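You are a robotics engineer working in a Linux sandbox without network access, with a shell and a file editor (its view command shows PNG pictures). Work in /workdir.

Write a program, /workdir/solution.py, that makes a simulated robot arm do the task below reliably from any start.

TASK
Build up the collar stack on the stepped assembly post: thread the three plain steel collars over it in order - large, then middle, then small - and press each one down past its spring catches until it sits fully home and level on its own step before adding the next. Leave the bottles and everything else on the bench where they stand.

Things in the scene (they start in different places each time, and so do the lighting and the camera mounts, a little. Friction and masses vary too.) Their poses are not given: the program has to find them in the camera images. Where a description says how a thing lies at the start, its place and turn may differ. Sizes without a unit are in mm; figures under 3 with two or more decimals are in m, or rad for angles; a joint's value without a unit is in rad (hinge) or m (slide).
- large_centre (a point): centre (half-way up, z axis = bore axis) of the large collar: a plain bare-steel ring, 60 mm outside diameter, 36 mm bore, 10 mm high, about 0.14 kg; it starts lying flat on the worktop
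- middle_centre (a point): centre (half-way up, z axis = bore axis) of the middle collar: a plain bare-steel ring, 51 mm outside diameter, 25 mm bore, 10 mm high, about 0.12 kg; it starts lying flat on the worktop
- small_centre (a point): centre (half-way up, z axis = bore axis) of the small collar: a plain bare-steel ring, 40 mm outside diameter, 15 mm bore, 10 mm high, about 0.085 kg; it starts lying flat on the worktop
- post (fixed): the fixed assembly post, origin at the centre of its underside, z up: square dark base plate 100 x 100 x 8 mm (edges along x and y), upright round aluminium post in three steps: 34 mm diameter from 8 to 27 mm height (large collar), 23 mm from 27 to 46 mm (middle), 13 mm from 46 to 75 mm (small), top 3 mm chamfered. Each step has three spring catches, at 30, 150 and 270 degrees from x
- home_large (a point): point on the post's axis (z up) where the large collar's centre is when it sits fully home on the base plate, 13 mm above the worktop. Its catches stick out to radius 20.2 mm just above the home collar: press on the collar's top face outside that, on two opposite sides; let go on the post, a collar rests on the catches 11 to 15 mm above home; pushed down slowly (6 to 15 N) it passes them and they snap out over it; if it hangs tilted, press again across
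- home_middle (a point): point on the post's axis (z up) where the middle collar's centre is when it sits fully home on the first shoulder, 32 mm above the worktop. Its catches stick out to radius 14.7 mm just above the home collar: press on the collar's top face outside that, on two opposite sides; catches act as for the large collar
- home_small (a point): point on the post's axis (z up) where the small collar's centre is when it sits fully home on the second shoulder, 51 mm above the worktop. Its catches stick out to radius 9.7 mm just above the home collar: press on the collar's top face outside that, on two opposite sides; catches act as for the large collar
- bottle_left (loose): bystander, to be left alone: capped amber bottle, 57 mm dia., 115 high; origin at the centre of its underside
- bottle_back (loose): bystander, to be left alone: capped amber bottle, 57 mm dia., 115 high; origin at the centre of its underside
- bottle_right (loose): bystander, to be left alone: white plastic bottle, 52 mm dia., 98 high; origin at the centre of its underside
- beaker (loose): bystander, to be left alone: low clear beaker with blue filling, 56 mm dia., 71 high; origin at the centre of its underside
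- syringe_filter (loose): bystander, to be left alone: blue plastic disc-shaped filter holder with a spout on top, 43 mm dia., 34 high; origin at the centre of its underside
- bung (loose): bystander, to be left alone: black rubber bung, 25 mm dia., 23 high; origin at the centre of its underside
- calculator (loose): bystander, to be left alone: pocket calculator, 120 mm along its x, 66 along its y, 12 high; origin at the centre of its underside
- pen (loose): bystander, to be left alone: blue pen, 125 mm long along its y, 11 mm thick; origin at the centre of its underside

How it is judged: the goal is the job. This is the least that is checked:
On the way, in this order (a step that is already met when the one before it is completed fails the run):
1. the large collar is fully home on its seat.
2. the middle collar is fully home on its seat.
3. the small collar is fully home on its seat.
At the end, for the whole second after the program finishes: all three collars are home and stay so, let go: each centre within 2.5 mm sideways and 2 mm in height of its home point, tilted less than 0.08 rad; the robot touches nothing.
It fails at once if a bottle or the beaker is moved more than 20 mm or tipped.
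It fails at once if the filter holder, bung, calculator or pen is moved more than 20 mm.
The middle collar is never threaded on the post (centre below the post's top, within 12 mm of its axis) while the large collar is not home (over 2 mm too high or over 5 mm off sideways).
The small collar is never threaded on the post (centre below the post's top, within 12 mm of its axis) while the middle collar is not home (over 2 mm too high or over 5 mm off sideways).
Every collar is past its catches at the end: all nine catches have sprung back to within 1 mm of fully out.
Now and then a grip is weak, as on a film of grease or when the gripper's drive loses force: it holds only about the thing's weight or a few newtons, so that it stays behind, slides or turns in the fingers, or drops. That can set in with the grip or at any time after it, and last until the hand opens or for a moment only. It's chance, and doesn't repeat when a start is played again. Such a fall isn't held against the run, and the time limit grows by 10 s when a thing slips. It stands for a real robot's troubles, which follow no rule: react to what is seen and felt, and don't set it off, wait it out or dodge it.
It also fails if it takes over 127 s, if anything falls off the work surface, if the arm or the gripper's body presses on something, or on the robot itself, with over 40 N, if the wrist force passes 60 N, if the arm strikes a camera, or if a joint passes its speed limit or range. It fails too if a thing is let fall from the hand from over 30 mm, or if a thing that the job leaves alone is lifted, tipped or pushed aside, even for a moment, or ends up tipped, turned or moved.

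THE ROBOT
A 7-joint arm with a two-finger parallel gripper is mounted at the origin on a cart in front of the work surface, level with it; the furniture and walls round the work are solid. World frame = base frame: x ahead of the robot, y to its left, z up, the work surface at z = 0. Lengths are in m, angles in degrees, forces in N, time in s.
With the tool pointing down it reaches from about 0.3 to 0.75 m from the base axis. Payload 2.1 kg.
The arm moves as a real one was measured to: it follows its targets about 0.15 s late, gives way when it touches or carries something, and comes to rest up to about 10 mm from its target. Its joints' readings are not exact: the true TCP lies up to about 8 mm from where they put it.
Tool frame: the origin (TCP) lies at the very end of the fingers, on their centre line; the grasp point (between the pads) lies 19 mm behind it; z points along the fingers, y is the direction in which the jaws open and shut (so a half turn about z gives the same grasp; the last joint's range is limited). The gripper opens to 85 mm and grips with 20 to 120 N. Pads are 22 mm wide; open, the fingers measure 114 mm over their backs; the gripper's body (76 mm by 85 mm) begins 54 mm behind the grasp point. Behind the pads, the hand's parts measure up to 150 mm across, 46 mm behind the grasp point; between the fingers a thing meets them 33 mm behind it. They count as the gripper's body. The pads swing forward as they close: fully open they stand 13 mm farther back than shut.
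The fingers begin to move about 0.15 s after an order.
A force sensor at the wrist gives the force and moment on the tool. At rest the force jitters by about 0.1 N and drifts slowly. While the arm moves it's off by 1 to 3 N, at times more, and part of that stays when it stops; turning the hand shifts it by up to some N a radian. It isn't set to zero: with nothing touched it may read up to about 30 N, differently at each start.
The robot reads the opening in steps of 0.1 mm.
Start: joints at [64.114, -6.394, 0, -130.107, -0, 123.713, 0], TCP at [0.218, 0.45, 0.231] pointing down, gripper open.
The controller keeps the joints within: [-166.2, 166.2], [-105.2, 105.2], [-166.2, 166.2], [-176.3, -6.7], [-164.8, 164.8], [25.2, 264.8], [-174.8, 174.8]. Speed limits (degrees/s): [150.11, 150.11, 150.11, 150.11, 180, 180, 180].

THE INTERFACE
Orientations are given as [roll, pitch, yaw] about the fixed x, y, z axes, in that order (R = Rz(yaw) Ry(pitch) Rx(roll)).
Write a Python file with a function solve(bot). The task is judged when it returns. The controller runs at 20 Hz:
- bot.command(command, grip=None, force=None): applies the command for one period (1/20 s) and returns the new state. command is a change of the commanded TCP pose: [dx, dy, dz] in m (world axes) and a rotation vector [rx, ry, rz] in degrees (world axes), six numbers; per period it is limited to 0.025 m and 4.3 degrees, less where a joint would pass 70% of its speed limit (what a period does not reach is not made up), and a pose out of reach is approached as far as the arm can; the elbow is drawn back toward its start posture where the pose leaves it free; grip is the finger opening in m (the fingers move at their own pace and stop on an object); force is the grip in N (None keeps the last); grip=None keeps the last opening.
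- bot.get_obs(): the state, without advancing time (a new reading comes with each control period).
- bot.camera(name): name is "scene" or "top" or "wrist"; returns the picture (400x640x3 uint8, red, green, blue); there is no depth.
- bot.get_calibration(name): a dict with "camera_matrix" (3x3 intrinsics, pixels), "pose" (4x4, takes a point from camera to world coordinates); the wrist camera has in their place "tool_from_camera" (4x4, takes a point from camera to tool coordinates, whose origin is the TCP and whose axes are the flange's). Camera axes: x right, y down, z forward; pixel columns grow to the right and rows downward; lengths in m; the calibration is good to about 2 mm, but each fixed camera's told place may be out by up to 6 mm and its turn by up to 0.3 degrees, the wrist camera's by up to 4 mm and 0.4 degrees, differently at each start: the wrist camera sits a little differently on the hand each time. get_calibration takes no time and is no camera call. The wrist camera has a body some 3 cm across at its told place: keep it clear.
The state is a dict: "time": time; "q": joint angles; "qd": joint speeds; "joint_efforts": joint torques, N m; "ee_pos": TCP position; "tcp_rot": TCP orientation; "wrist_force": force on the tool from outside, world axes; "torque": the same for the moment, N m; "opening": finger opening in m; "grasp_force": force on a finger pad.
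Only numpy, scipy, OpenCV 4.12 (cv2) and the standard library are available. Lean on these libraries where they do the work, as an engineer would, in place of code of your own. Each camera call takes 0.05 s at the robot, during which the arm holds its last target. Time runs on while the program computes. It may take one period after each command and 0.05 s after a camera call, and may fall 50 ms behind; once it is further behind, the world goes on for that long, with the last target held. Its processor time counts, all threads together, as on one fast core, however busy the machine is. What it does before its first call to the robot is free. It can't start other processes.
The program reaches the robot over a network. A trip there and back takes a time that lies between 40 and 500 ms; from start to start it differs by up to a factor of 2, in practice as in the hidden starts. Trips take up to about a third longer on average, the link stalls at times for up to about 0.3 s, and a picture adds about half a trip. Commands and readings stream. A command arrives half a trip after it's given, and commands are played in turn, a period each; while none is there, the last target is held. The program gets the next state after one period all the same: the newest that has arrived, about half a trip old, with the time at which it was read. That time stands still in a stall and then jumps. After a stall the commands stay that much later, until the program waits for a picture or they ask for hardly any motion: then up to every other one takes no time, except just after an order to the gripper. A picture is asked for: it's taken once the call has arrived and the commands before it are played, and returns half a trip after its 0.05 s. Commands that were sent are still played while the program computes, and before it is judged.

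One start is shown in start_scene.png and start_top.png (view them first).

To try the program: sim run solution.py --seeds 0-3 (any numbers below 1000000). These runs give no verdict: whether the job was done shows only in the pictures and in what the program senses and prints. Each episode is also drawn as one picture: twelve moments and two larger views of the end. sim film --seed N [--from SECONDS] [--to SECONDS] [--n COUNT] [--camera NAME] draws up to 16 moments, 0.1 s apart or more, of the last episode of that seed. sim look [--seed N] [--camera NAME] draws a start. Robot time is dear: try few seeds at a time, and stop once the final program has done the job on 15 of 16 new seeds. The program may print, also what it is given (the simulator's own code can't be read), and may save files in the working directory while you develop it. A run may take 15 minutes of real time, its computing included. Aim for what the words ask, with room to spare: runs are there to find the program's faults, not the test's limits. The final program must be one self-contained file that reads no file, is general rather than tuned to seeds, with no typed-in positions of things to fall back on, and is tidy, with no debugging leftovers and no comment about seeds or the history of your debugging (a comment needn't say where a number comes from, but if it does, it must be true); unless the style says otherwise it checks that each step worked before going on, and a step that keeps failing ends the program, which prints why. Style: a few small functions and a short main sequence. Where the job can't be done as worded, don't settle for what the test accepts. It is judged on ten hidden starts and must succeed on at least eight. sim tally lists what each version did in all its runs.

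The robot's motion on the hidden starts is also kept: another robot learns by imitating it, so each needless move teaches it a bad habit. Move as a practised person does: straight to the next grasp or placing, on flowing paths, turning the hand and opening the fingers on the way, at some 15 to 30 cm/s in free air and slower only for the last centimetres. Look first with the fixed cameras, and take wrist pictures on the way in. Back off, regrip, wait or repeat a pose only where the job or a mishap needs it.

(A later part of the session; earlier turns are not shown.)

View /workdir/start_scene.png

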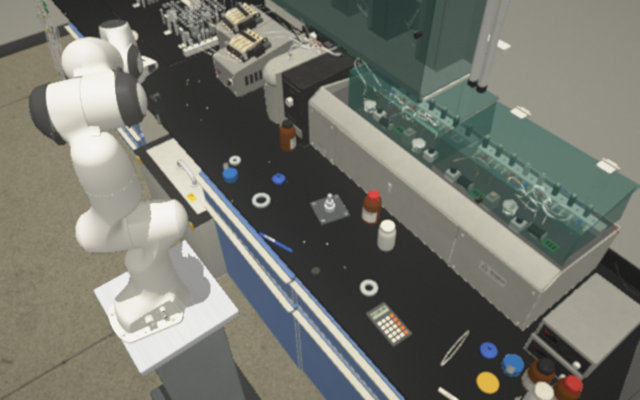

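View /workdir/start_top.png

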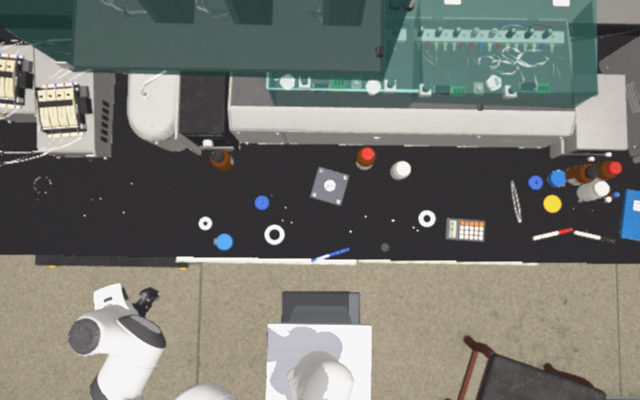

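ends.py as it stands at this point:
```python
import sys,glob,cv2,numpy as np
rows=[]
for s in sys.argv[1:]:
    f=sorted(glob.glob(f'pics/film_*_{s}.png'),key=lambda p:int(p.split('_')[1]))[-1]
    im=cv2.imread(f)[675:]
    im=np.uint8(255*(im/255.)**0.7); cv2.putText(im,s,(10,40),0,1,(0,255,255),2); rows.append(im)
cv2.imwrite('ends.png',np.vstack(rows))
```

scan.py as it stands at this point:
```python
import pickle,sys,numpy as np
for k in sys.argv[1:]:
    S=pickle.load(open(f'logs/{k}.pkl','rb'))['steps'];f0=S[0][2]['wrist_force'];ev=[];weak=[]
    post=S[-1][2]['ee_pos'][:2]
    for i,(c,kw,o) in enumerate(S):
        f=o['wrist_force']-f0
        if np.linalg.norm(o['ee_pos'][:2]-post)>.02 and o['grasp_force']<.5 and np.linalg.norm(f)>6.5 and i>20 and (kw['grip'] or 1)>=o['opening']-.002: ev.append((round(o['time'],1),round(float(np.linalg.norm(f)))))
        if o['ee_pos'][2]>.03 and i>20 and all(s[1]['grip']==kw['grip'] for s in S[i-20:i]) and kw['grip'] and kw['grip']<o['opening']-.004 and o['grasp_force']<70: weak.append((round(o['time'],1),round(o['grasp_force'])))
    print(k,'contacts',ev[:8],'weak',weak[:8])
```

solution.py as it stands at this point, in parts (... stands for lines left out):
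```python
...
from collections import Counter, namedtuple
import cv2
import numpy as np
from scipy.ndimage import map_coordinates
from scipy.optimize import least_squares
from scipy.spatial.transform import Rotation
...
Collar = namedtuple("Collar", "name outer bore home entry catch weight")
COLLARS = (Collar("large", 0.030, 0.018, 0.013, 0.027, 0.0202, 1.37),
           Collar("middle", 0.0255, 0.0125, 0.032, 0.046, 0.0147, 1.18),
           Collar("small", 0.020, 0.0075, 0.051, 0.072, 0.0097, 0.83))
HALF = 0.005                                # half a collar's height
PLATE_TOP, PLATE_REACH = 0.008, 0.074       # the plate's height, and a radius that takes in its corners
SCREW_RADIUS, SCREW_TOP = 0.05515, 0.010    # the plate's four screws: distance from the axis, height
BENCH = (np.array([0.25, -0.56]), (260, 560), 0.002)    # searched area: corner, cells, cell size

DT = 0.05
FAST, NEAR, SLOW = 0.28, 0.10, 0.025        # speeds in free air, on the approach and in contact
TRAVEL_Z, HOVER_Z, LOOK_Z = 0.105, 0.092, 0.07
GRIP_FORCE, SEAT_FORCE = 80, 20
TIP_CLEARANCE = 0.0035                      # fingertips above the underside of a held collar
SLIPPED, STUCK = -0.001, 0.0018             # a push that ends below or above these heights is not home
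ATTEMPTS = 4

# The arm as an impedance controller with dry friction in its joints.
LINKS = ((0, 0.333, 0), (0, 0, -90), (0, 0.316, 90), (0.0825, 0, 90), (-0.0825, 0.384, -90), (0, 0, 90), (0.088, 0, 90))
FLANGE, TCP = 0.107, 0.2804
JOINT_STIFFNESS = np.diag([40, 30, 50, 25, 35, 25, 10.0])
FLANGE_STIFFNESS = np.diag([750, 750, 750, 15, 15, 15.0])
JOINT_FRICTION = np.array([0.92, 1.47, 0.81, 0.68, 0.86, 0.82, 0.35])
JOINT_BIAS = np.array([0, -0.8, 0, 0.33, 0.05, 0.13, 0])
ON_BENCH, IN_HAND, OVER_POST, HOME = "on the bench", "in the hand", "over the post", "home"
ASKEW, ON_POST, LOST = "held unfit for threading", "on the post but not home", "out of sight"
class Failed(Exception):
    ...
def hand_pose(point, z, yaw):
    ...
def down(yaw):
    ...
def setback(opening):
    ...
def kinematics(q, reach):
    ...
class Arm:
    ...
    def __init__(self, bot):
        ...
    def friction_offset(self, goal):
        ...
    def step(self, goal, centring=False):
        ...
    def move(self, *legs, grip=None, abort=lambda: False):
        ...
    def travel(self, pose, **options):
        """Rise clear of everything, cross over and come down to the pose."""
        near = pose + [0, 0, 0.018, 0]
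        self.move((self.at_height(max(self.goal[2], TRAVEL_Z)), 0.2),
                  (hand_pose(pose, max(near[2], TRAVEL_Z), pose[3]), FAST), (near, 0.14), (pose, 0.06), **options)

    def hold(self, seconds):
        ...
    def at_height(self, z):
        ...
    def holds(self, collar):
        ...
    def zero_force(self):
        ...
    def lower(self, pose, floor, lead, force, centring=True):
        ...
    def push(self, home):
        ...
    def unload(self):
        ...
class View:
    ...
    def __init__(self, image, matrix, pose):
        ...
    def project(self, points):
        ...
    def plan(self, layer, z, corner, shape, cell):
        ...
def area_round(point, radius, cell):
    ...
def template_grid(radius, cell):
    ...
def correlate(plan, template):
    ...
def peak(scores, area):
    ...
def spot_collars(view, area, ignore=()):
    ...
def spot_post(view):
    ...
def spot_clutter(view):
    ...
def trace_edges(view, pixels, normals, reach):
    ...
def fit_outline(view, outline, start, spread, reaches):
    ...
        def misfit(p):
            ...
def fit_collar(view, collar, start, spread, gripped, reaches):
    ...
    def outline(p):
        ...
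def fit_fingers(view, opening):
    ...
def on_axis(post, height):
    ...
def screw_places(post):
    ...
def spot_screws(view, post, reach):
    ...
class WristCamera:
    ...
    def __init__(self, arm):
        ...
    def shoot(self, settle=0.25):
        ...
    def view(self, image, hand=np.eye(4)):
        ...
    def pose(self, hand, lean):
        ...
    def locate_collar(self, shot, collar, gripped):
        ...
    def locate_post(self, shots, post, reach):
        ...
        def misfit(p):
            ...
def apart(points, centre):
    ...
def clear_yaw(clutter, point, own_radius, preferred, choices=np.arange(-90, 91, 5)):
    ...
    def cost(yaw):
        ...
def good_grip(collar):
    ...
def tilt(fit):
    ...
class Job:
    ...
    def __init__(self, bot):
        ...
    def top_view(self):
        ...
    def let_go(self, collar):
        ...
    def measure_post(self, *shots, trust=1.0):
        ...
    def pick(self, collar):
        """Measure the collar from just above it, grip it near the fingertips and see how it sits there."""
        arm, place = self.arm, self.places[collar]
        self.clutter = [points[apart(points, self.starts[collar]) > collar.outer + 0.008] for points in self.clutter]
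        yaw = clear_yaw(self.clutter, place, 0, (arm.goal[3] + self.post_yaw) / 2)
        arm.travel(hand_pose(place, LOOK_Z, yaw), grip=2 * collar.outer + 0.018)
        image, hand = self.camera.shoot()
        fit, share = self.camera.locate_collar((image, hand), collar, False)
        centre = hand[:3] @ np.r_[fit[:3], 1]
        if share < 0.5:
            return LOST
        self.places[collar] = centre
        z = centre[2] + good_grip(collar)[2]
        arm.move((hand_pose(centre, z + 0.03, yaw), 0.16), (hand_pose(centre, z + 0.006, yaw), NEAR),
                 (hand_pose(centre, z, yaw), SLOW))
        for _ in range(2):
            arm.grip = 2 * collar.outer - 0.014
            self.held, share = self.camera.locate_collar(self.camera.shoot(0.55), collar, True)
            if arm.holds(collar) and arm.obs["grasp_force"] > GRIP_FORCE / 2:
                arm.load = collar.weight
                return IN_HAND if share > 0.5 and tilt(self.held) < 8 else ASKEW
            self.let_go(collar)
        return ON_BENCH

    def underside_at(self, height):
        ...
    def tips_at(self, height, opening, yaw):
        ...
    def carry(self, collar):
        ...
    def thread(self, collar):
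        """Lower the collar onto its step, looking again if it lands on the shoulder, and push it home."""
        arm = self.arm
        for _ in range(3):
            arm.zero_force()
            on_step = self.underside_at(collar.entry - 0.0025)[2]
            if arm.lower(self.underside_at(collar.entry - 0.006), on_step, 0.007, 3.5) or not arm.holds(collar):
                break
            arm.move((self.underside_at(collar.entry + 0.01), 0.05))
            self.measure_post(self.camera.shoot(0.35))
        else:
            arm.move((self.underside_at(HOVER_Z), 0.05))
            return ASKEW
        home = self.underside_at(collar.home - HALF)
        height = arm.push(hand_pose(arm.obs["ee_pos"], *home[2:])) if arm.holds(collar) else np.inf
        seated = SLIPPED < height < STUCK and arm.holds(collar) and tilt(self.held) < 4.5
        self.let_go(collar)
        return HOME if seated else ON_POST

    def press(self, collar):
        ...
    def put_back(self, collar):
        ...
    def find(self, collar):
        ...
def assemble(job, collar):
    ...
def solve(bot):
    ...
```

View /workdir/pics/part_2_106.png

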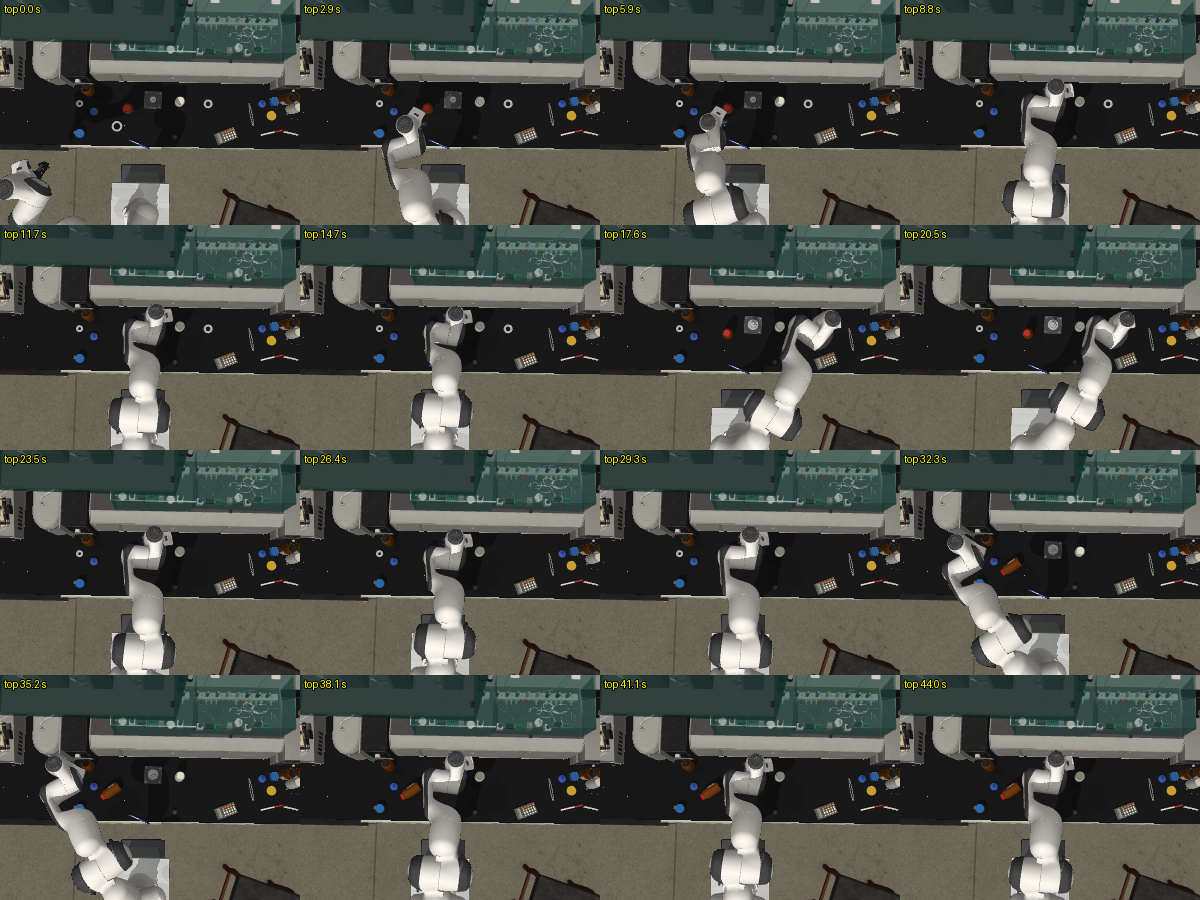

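```bash
cd /workdir && time (for s in $(seq 200 239); do sim look --seed $s --camera top | tail -1; done) | tail -2; python - <<'E'
import pickle,numpy as np,cv2,glob
L=pickle.load(open('/workdir/logs/30.pkl','rb'));print(np.round(L['cal']['wrist']['tool_from_camera'],3),np.round(L['cal']['top']['pose'],3))
f=sorted(glob.glob('/workdir/pics/look*'));print(f[-3:],cv2.imread(f[-1]).shape)
E
cat ymap.py
```

```text
picture: /workdir/pics/look_42.png
picture: /workdir/pics/look_43.png
[[-0.     0.948  0.319 -0.082]
 [-1.    -0.    -0.    -0.026]
 [-0.    -0.319  0.948 -0.143]
 [ 0.     0.     0.     1.   ]] [[ 0.004 -0.999  0.041  0.443]
 [-1.    -0.003  0.01  -0.018]
 [-0.01  -0.041 -0.999  1.54 ]
 [ 0.     0.     0.     1.   ]]
['/workdir/pics/look_7.png', '/workdir/pics/look_8.png', '/workdir/pics/look_9.png'] (400, 640, 3)
import pickle,sys,numpy as np
from solution import *
ims=[]
for k in sys.argv[1:]:
    L=pickle.load(open(f'logs/{k}.pkl','rb'));im=L['pics'][0][1];c=L['cal']['top'];v=View(im,c['camera_matrix'],c['pose']);s,p=spot_post(v);cl=spot_clutter(v)
    pl=v.plan(im,HALF,*BENCH)[...,::-1].copy()
    for pts,col in zip(cl,((0,255,0),(0,0,255),(255,0,0))):
        ij=np.rint((pts-BENCH[0])/.002).astype(int);pl[ij[:,0],ij[:,1]]=col
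    co=np.degrees(p[3])-45;py=clear_yaw(cl,p,.074,co-np.clip(co,-10,10));out=[]
    for x,r,pref in [(p,.074,py)]+[(x,c.outer+.008,(64+py)/2 if c.name=='large' else py) for c,(s,x) in spot_collars(v,BENCH).items()]:
        y=clear_yaw(cl,x,r,pref);d=down(y).as_matrix()[:2,1]*.075;P=lambda q:tuple(((q-BENCH[0])/.002).astype(int)[::-1]);out.append(int(y))
        cv2.line(pl,P(x[:2]+d),P(x[:2]-d),(0,255,255),2);cv2.line(pl,P(x[:2]),P(x[:2]+down(y-45).as_matrix()[:2,0]*.088),(255,255,0),1)
    ims.append(pl[::-1,::-1]);print(k,round(co),out,cl[2][:,0].min().round(3))
cv2.imwrite('m0.png',np.vstack([np.hstack(ims[i:i+3]) for i in range(0,len(ims),3)]))

real	3m6.913s
user	0m1.788s
sys	0m0.472s
```

```bash
cd /workdir && python - <<'E'
import cv2,numpy as np
ims=[]
for k in range(4,44):
    im=cv2.imread(f'pics/look_{k}.png')[125:270,170:490]
    im=np.uint8(255*(im/255.)**0.7);im=cv2.resize(im,None,fx=1.25,fy=1.25);cv2.putText(im,str(196+k),(2,175),0,.5,(0,255,255),1);ims.append(im)
cv2.imwrite('m.png',np.vstack([np.hstack(ims[i:i+4]) for i in range(0,40,4)]))
E
```

View /workdir/m.png

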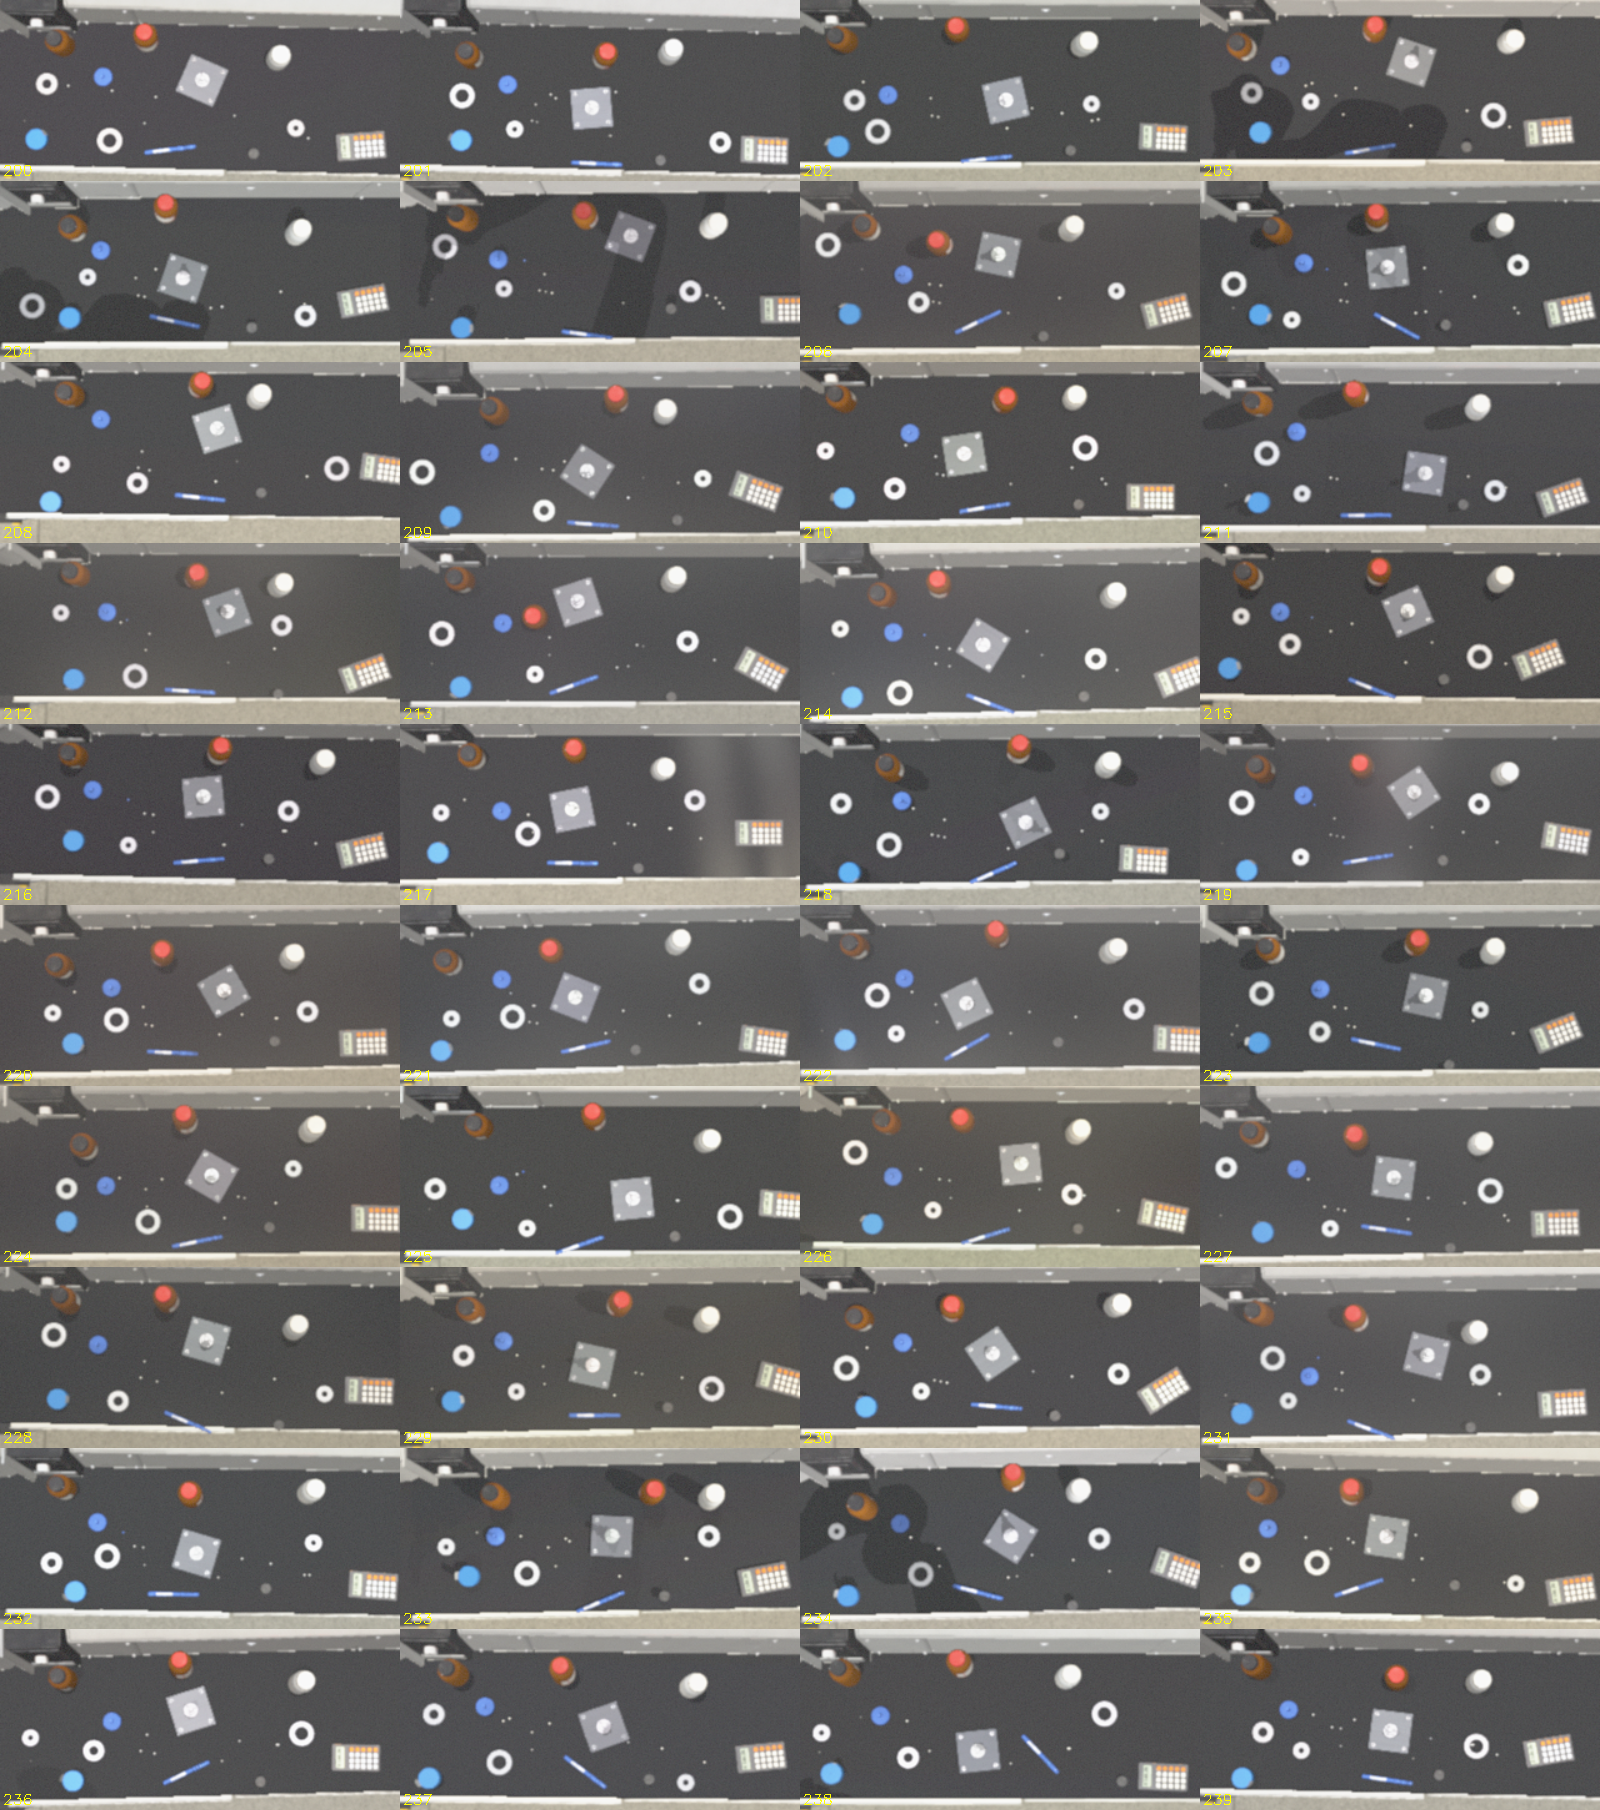

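```bash
cd /workdir && python - <<'E'
s=open('solution.py').read()
def R(a,b):
    global s
    assert s.count(a)==1,a
    s=s.replace(a,b)
R('''TRAVEL_Z, HOVER_Z, LOOK_Z = 0.105, 0.092, 0.07
''','''TRAVEL_Z = 0.145                            # fingertips well above the tallest bottle
HOVER_Z, LOOK_Z = 0.092, 0.07               # where the wrist camera looks at the post and at a collar
''')
R('''        """Rise clear of everything, cross over and come down to the pose."""
        near = pose + [0, 0, 0.018, 0]
        self.move((self.at_height(max(self.goal[2], TRAVEL_Z)), 0.2),
                  (hand_pose(pose, max(near[2], TRAVEL_Z), pose[3]), FAST), (near, 0.14), (pose, 0.06), **options)
''','''        """Rise clear of everything, cross over and come down to the pose."""
        near = pose + [0, 0, 0.018, 0]
        self.move((self.at_height(max(self.goal[2], TRAVEL_Z)), 0.24),
                  (hand_pose(pose, max(near[2], TRAVEL_Z), pose[3]), FAST), (near, 0.17), (pose, 0.06), **options)
''')
open('solution.py','w').write(s)
E
cat > y2.py <<'E'
import pickle,sys,numpy as np
from solution import *
c=pickle.load(open('logs/30.pkl','rb'))['cal']['top'];ims=[]
for k in range(4,44):
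    im=cv2.imread(f'pics/look_{k}.png')[...,::-1].copy();v=View(im,c['camera_matrix'],c['pose']);s,p=spot_post(v);cl=spot_clutter(v)
    pl=v.plan(im,HALF,*BENCH)[...,::-1].copy()
    for pts,col in zip(cl,((0,255,0),(0,0,255),(255,0,0))):
        ij=np.rint((pts-BENCH[0])/.002).astype(int);pl[ij[:,0],ij[:,1]]=col
    co=np.degrees(p[3])-45;py=clear_yaw(cl,p,.074,co-np.clip(co,-10,10));out=[];cs=spot_collars(v,BENCH);gaps=[]
    for x,r,pref in [(p,.074,py)]+[(x,cc.outer+.008,(64+py)/2 if cc.name=='large' else py) for cc,(s_,x) in cs.items()]:
        y=clear_yaw(cl,x,r,pref);d=down(y).as_matrix()[:2,1]*.075;P=lambda q:tuple(((q-BENCH[0])/.002).astype(int)[::-1]);out.append(int(y))
        cv2.line(pl,P(x[:2]+d),P(x[:2]-d),(0,255,255),2);cv2.circle(pl,P(x[:2]+down(y).apply([-.082,-.026,0])[:2]),8,(255,255,0),1)
        t=cl[1][apart(cl[1],x)>r]-x[:2];a,b=abs(t@down(y).as_matrix()[:2,:2]).T
        gaps.append((int(1e3*(np.hypot(np.maximum(b-.055,0),a)-.02).min()),int(1e3*np.hypot(np.maximum(a-.038,0),np.maximum(b-.043,0)).min())))
    cv2.putText(pl,'',(0,0),0,1,0);q=pl[::-1,::-1][:215,40:480].copy();cv2.putText(q,str(196+k),(2,210),0,.5,(0,255,255),1)
    if min(min(g) for g in gaps)<22: ims.append(q)
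    print(196+k,round(float(s),2),[round(float(a),2) for a,_ in cs.values()],round(co),out,gaps)
ims+=[ims[0]*0]*(-len(ims)%3)
cv2.imwrite('m0.png',np.vstack([np.hstack(ims[i:i+3]) for i in range(0,len(ims),3)]))
E
python y2.py; cat solution.py logger.py > dev.py; sim run dev.py --seeds 104,106,109 | grep -v drawn
```

View /workdir/m0.png

```text
200 0.98 [0.93, 0.94, 0.94] 25 [15, 40, 15, 15] [(103, 92), (91, 80), (37, 24), (51, 62)]
201 0.96 [0.93, 0.94, 0.93] -45 [-35, 10, -65, -35] [(82, 64), (17, 26), (20, 9), (40, 32)]
202 0.98 [0.95, 0.95, 0.95] -35 [-25, -15, -40, -25] [(117, 117), (20, 16), (20, 6), (96, 80)]
203 0.98 [0.94, 0.94, 0.94] 25 [-5, 30, -5, -5] [(32, 36), (76, 69), (30, 19), (43, 37)]
204 0.96 [0.95, 0.94, 0.95] 25 [15, 40, 15, 5] [(130, 115), (34, 17), (24, 55), (18, 0)]
205 0.95 [0.93, 0.95, 0.94] 25 [-10, -25, -10, -10] [(24, 47), (31, 13), (120, 102), (25, 7)]
206 0.96 [0.95, 0.96, 0.96] 35 [25, -50, 25, 25] [(64, 64), (52, 34), (35, 17), (70, 61)]
207 0.95 [0.94, 0.95, 0.94] -35 [-25, 20, -25, -65] [(59, 47), (46, 28), (41, 31), (17, 1)]
208 0.98 [0.96, 0.96, 0.95] -25 [-15, 35, -15, -15] [(44, 30), (43, 43), (105, 101), (49, 31)]
209 0.96 [0.94, 0.95, 0.93] 15 [5, 35, 5, 5] [(123, 109), (79, 66), (72, 74), (47, 65)]
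210 0.98 [0.93, 0.93, 0.92] -35 [-25, 20, -25, -25] [(48, 79), (87, 69), (40, 41), (46, 42)]
211 0.97 [0.95, 0.94, 0.95] 35 [25, 75, 25, 40] [(121, 134), (19, 11), (89, 96), (18, 27)]
212 0.96 [0.97, 0.97, 0.95] -25 [-15, 25, -15, -15] [(30, 34), (57, 73), (47, 41), (20, 38)]
213 0.99 [0.94, 0.94, 0.93] -25 [-15, 25, -15, -15] [(24, 26), (58, 57), (69, 92), (70, 68)]
214 0.99 [0.95, 0.95, 0.94] 15 [5, 35, 5, 0] [(119, 106), (28, 35), (90, 94), (36, 47)]
215 0.96 [0.96, 0.95, 0.95] -25 [-15, 25, -15, -30] [(32, 32), (69, 78), (28, 10), (20, 17)]
216 0.96 [0.95, 0.96, 0.96] -35 [-25, 20, -25, -25] [(77, 59), (18, 32), (115, 97), (38, 56)]
217 0.99 [0.94, 0.96, 0.95] -35 [-25, 20, -25, -25] [(84, 68), (31, 13), (19, 33), (47, 29)]
218 0.96 [0.95, 0.95, 0.94] -15 [-5, 20, -5, -5] [(140, 122), (19, 37), (55, 62), (68, 58)]
219 0.97 [0.94, 0.95, 0.94] -15 [-5, 15, -5, -5] [(51, 68), (17, 11), (45, 32), (39, 61)]
220 0.96 [0.95, 0.97, 0.95] -15 [-5, 30, -5, -5] [(82, 94), (20, 14), (77, 84), (27, 10)]
221 0.98 [0.95, 0.96, 0.95] 25 [15, 40, 15, 15] [(77, 59), (44, 26), (72, 54), (24, 8)]
222 0.97 [0.96, 0.96, 0.94] -15 [-5, -20, -5, -5] [(73, 97), (20, 3), (43, 56), (26, 54)]
223 0.95 [0.95, 0.96, 0.95] 35 [25, 45, 25, 25] [(78, 60), (27, 25), (52, 34), (66, 66)]
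224 0.98 [0.96, 0.96, 0.95] 15 [5, 35, -30, 5] [(102, 85), (89, 71), (18, 5), (67, 51)]
225 0.98 [0.94, 0.95, 0.94] -35 [-25, 30, -10, -25] [(137, 135), (18, 37), (20, 17), (35, 48)]
226 0.97 [0.95, 0.95, 0.96] -35 [-25, -20, -25, -25] [(78, 93), (19, 32), (55, 86), (37, 60)]
227 0.97 [0.95, 0.94, 0.94] 35 [25, 45, -15, 25] [(79, 61), (58, 44), (50, 32), (72, 88)]
228 0.96 [0.96, 0.96, 0.95] 25 [15, -20, 15, 60] [(78, 67), (18, 22), (55, 76), (55, 40)]
229 0.97 [0.95, 0.95, 0.95] 35 [25, 45, 45, 25] [(80, 78), (98, 94), (19, 28), (64, 65)]
230 0.97 [0.94, 0.93, 0.93] -15 [-5, 30, 0, -5] [(65, 61), (51, 43), (20, 17), (43, 56)]
231 0.95 [0.96, 0.96, 0.96] 35 [25, 45, 25, 0] [(43, 75), (49, 31), (58, 40), (17, 3)]
232 0.98 [0.93, 0.93, 0.92] 25 [15, 35, 15, 15] [(93, 75), (18, 21), (35, 17), (83, 65)]
233 0.96 [0.93, 0.93, 0.93] -45 [-35, 15, -35, -5] [(94, 76), (42, 47), (41, 23), (21, 8)]
234 0.97 [0.95, 0.94, 0.94] 15 [5, 35, 5, -10] [(93, 75), (86, 71), (76, 58), (18, 5)]
235 0.98 [0.95, 0.96, 0.95] 35 [25, 45, 20, 75] [(88, 70), (98, 86), (21, 5), (98, 80)]
236 0.98 [0.93, 0.94, 0.93] -25 [-15, 10, -15, -15] [(56, 40), (35, 37), (37, 19), (59, 69)]
237 0.98 [0.94, 0.95, 0.94] -25 [-15, 25, -15, -15] [(89, 91), (74, 78), (37, 43), (84, 89)]
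238 0.97 [0.93, 0.93, 0.92] -35 [-25, 20, -25, -25] [(148, 142), (72, 55), (39, 44), (34, 23)]
239 0.98 [0.92, 0.95, 0.93] 35 [25, 45, -5, 25] [(63, 49), (77, 72), (18, 5), (59, 45)]
seed 104: ran (46.28 s, 0.08 s of it while the program computed)
  peaks (forces smoothed over 0.04 s; joint_speed as a share of its limit): {'wrist_N': 28.51, 'joint_speed': 0.28}
  printed:
      6.5 s: the large collar is in the hand
     12.1 s: the large collar is over the post
     15.7 s: the large collar is home
     21.8 s: the middle collar is in the hand
     25.2 s: the middle collar is over the post
     29.4 s: the middle collar is home
     35.8 s: the small collar is in the hand
     39.4 s: the small collar is over the post
     43.6 s: the small collar is home
    log 32
seed 106: ran (46.21 s, 0.09 s of it while the program computed)
  peaks (forces smoothed over 0.04 s; joint_speed as a share of its limit): {'wrist_N': 27.85, 'joint_speed': 0.26}
  printed:
      6.4 s: the large collar is in the hand
     11.9 s: the large collar is over the post
     15.3 s: the large collar is home
     21.4 s: the middle collar is in the hand
     25.0 s: the middle collar is over the post
     28.9 s: the middle collar is home
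     35.2 s: the small collar is in the hand
     39.2 s: the small collar is over the post
     43.6 s: the small collar is home
    log 33
seed 109: ran (45.64 s, 0.08 s of it while the program computed)
  peaks (forces smoothed over 0.04 s; joint_speed as a share of its limit): {'wrist_N': 30.51, 'joint_speed': 0.27}
  printed:
      5.7 s: the large collar is in the hand
     11.8 s: the large collar is over the post
     15.1 s: the large collar is home
     22.4 s: the middle collar is in the hand
     25.9 s: the middle collar is over the post
     29.6 s: the middle collar is home
     35.5 s: the small collar is in the hand
     39.1 s: the small collar is over the post
     42.9 s: the small collar is home
    log 34
3 run
```

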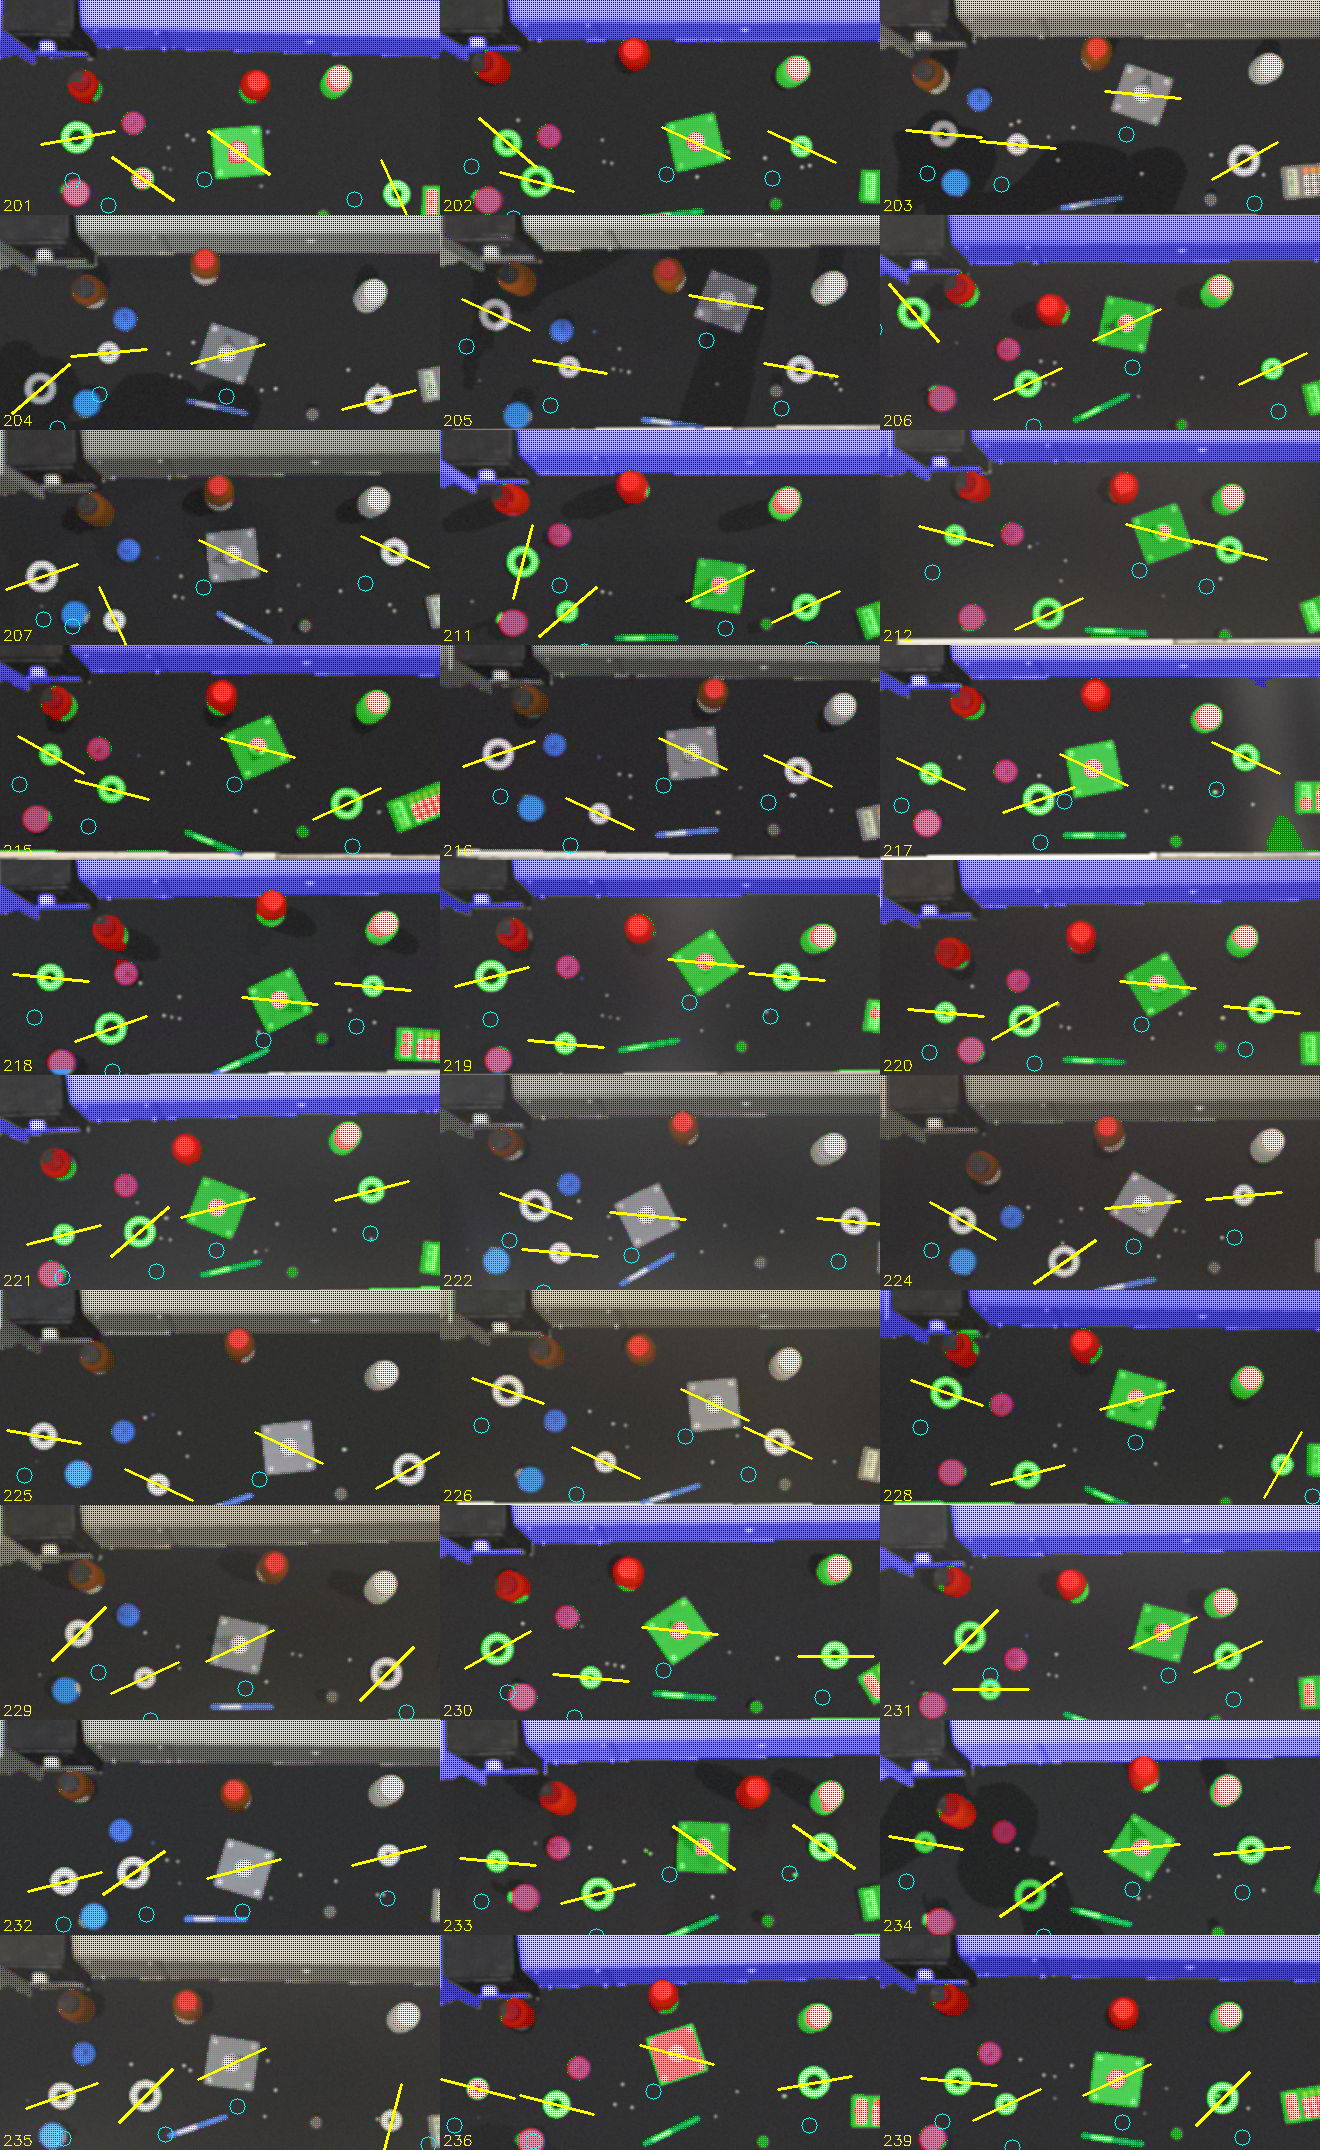

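```bash
cd /workdir && python - <<'E'
import pickle,numpy as np
for k in range(6,35):
    L=pickle.load(open(f'logs/{k}.pkl','rb'));S=L['steps']
    for n,im,o,i in L['pics']:
        if n=='wrist' and o['ee_pos'][2]<.02:
            nxt=[round(s[2]['grasp_force']) for s in S[i:i+8]]
            if o['grasp_force']<75 or k>31: print(k,round(o['time'],2),'t0',round(S[i-11][2]['time'],2),'op',[round(S[j][2]['opening']*1e3,1) for j in (i-11,i-4,i-1)],round(o['opening']*1e3,1),'F',[round(s[2]['grasp_force']) for s in S[i-4:i]],round(o['grasp_force']),nxt)
E
python ends.py 106; python scan.py 32 33 34
```

View /workdir/ends.png

```text
9 21.43 t0 20.51 op [69.0, 69.0, 52.3] 48.4 F [0, 0, 0, 1] 37 [82, 82, 82, 82, 82, 82, 82, 82]
12 33.21 t0 32.2 op [58.0, 58.0, 46.0] 38.8 F [0, 0, 0, 0] 3 [3, 3, 3, 3, 3, 3, 3, 3]
17 6.56 t0 5.38 op [77.9, 77.9, 77.9] 56.8 F [0, 0, 0, 0] 28 [28, 33, 34, 34, 34, 34, 34, 34]
17 8.28 t0 7.14 op [56.5, 61.2, 72.0] 58.3 F [0, 0, 0, 0] 2 [2, 2, 2, 2, 2, 2, 2, 2]
18 13.88 t0 12.97 op [77.9, 77.9, 56.9] 57.5 F [0, 0, 0, 51] 23 [23, 23, 23, 23, 23, 23, 23, 23]
28 23.13 t0 21.82 op [69.0, 69.0, 69.0] 49.5 F [0, 0, 0, 0] 7 [7, 7, 7, 7, 7, 7, 7, 7]
30 42.56 t0 41.52 op [58.0, 58.0, 55.6] 37.9 F [0, 0, 0, 0] 20 [20, 20, 20, 20, 20, 20, 20, 20]
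32 6.47 t0 5.31 op [77.9, 77.9, 77.9] 55.2 F [0, 0, 0, 0] 85 [85, 85, 85, 85, 85, 85, 85, 85]
32 21.78 t0 20.56 op [69.0, 69.0, 69.0] 46.3 F [0, 0, 0, 0] 83 [83, 83, 83, 83, 83, 83, 83, 83]
32 35.76 t0 34.59 op [58.0, 58.0, 58.0] 34.7 F [0, 0, 0, 0] 80 [80, 80, 80, 80, 80, 80, 80, 80]
33 6.42 t0 5.42 op [77.9, 77.9, 66.5] 55.2 F [0, 0, 0, 0] 85 [85, 85, 85, 85, 85, 85, 85, 85]
33 21.4 t0 20.32 op [69.0, 69.0, 69.0] 46.2 F [0, 0, 0, 0] 82 [82, 82, 82, 82, 82, 82, 82, 82]
33 35.16 t0 34.18 op [58.0, 58.0, 46.0] 35.0 F [0, 0, 0, 0] 80 [80, 80, 80, 80, 80, 80, 80, 80]
34 5.72 t0 4.77 op [77.9, 77.4, 58.1] 55.1 F [0, 0, 0, 37] 85 [85, 85, 85, 85, 85, 85, 85, 85]
34 20.96 t0 19.88 op [69.0, 69.0, 66.6] 49.6 F [0, 0, 0, 0] 4 [4, 4, 4, 4, 4, 4, 4, 4]
34 22.44 t0 21.53 op [49.6, 63.0, 46.4] 46.4 F [0, 0, 0, 82] 82 [82, 82, 82, 82, 82, 82, 82, 82]
34 35.48 t0 34.52 op [58.0, 58.0, 39.8] 34.8 F [0, 0, 0, 2] 81 [80, 80, 81, 81, 81, 81, 81, 81]
32 contacts [] weak []
33 contacts [] weak []
34 contacts [] weak []
```

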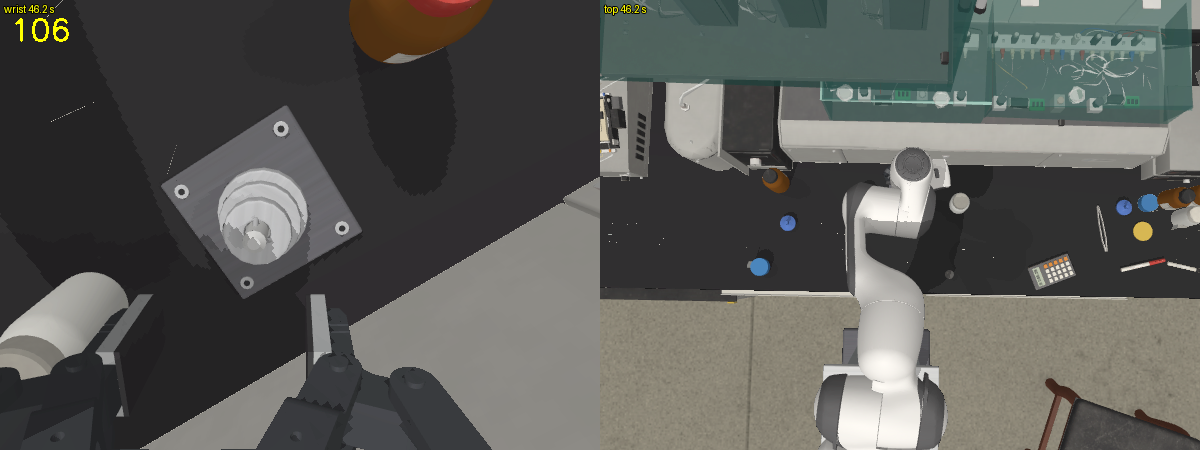

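```bash
cd /workdir && python - <<'E'
s=open('solution.py').read()
def R(a,b):
    global s
    assert s.count(a)==1,a
    s=s.replace(a,b)
R('''        for _ in range(2):
            arm.grip = 2 * collar.outer - 0.014''','''        for _ in range(3):
            arm.grip = 2 * collar.outer - 0.014''')
R('shoot(0.55)','shoot(0.6)')
open('solution.py','w').write(s)
E
md5sum solution.py; sim run solution.py --seeds 204-207 | grep -v -E 'drawn|in the hand|over the post'; sim film --seed 205 --n 2 --camera top
```

```text
61763b873835ea9a440e3c02c61810b0  solution.py
seed 204: ran (43.35 s)
  peaks (forces smoothed over 0.04 s; joint_speed as a share of its limit): {'wrist_N': 29.64, 'joint_speed': 0.24}
  printed:
     14.8 s: the large collar is home
     28.2 s: the middle collar is home
     40.8 s: the small collar is home
seed 205: ran (44.3 s)
  peaks (forces smoothed over 0.04 s; joint_speed as a share of its limit): {'wrist_N': 28.34, 'joint_speed': 0.24}
  printed:
     15.3 s: the large collar is home
     28.2 s: the middle collar is home
     41.7 s: the small collar is home
seed 206: ran (47.07 s, 0.06 s of it while the program computed)
  peaks (forces smoothed over 0.04 s; joint_speed as a share of its limit): {'wrist_N': 28.58, 'joint_speed': 0.42}
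  printed:
     17.9 s: the large collar is home
     31.0 s: the middle collar is home
     44.4 s: the small collar is home
seed 207: ran (53.22 s, 0.05 s of it while the program computed)
  peaks (forces smoothed over 0.04 s; joint_speed as a share of its limit): {'wrist_N': 27.96, 'joint_speed': 0.4}
  printed:
     15.6 s: the large collar is home
     24.4 s: the middle collar is out of sight
     24.4 s: the middle collar is on the bench
     37.3 s: the middle collar is home
     50.5 s: the small collar is home
4 run
picture: /workdir/pics/part_3_205.png
```

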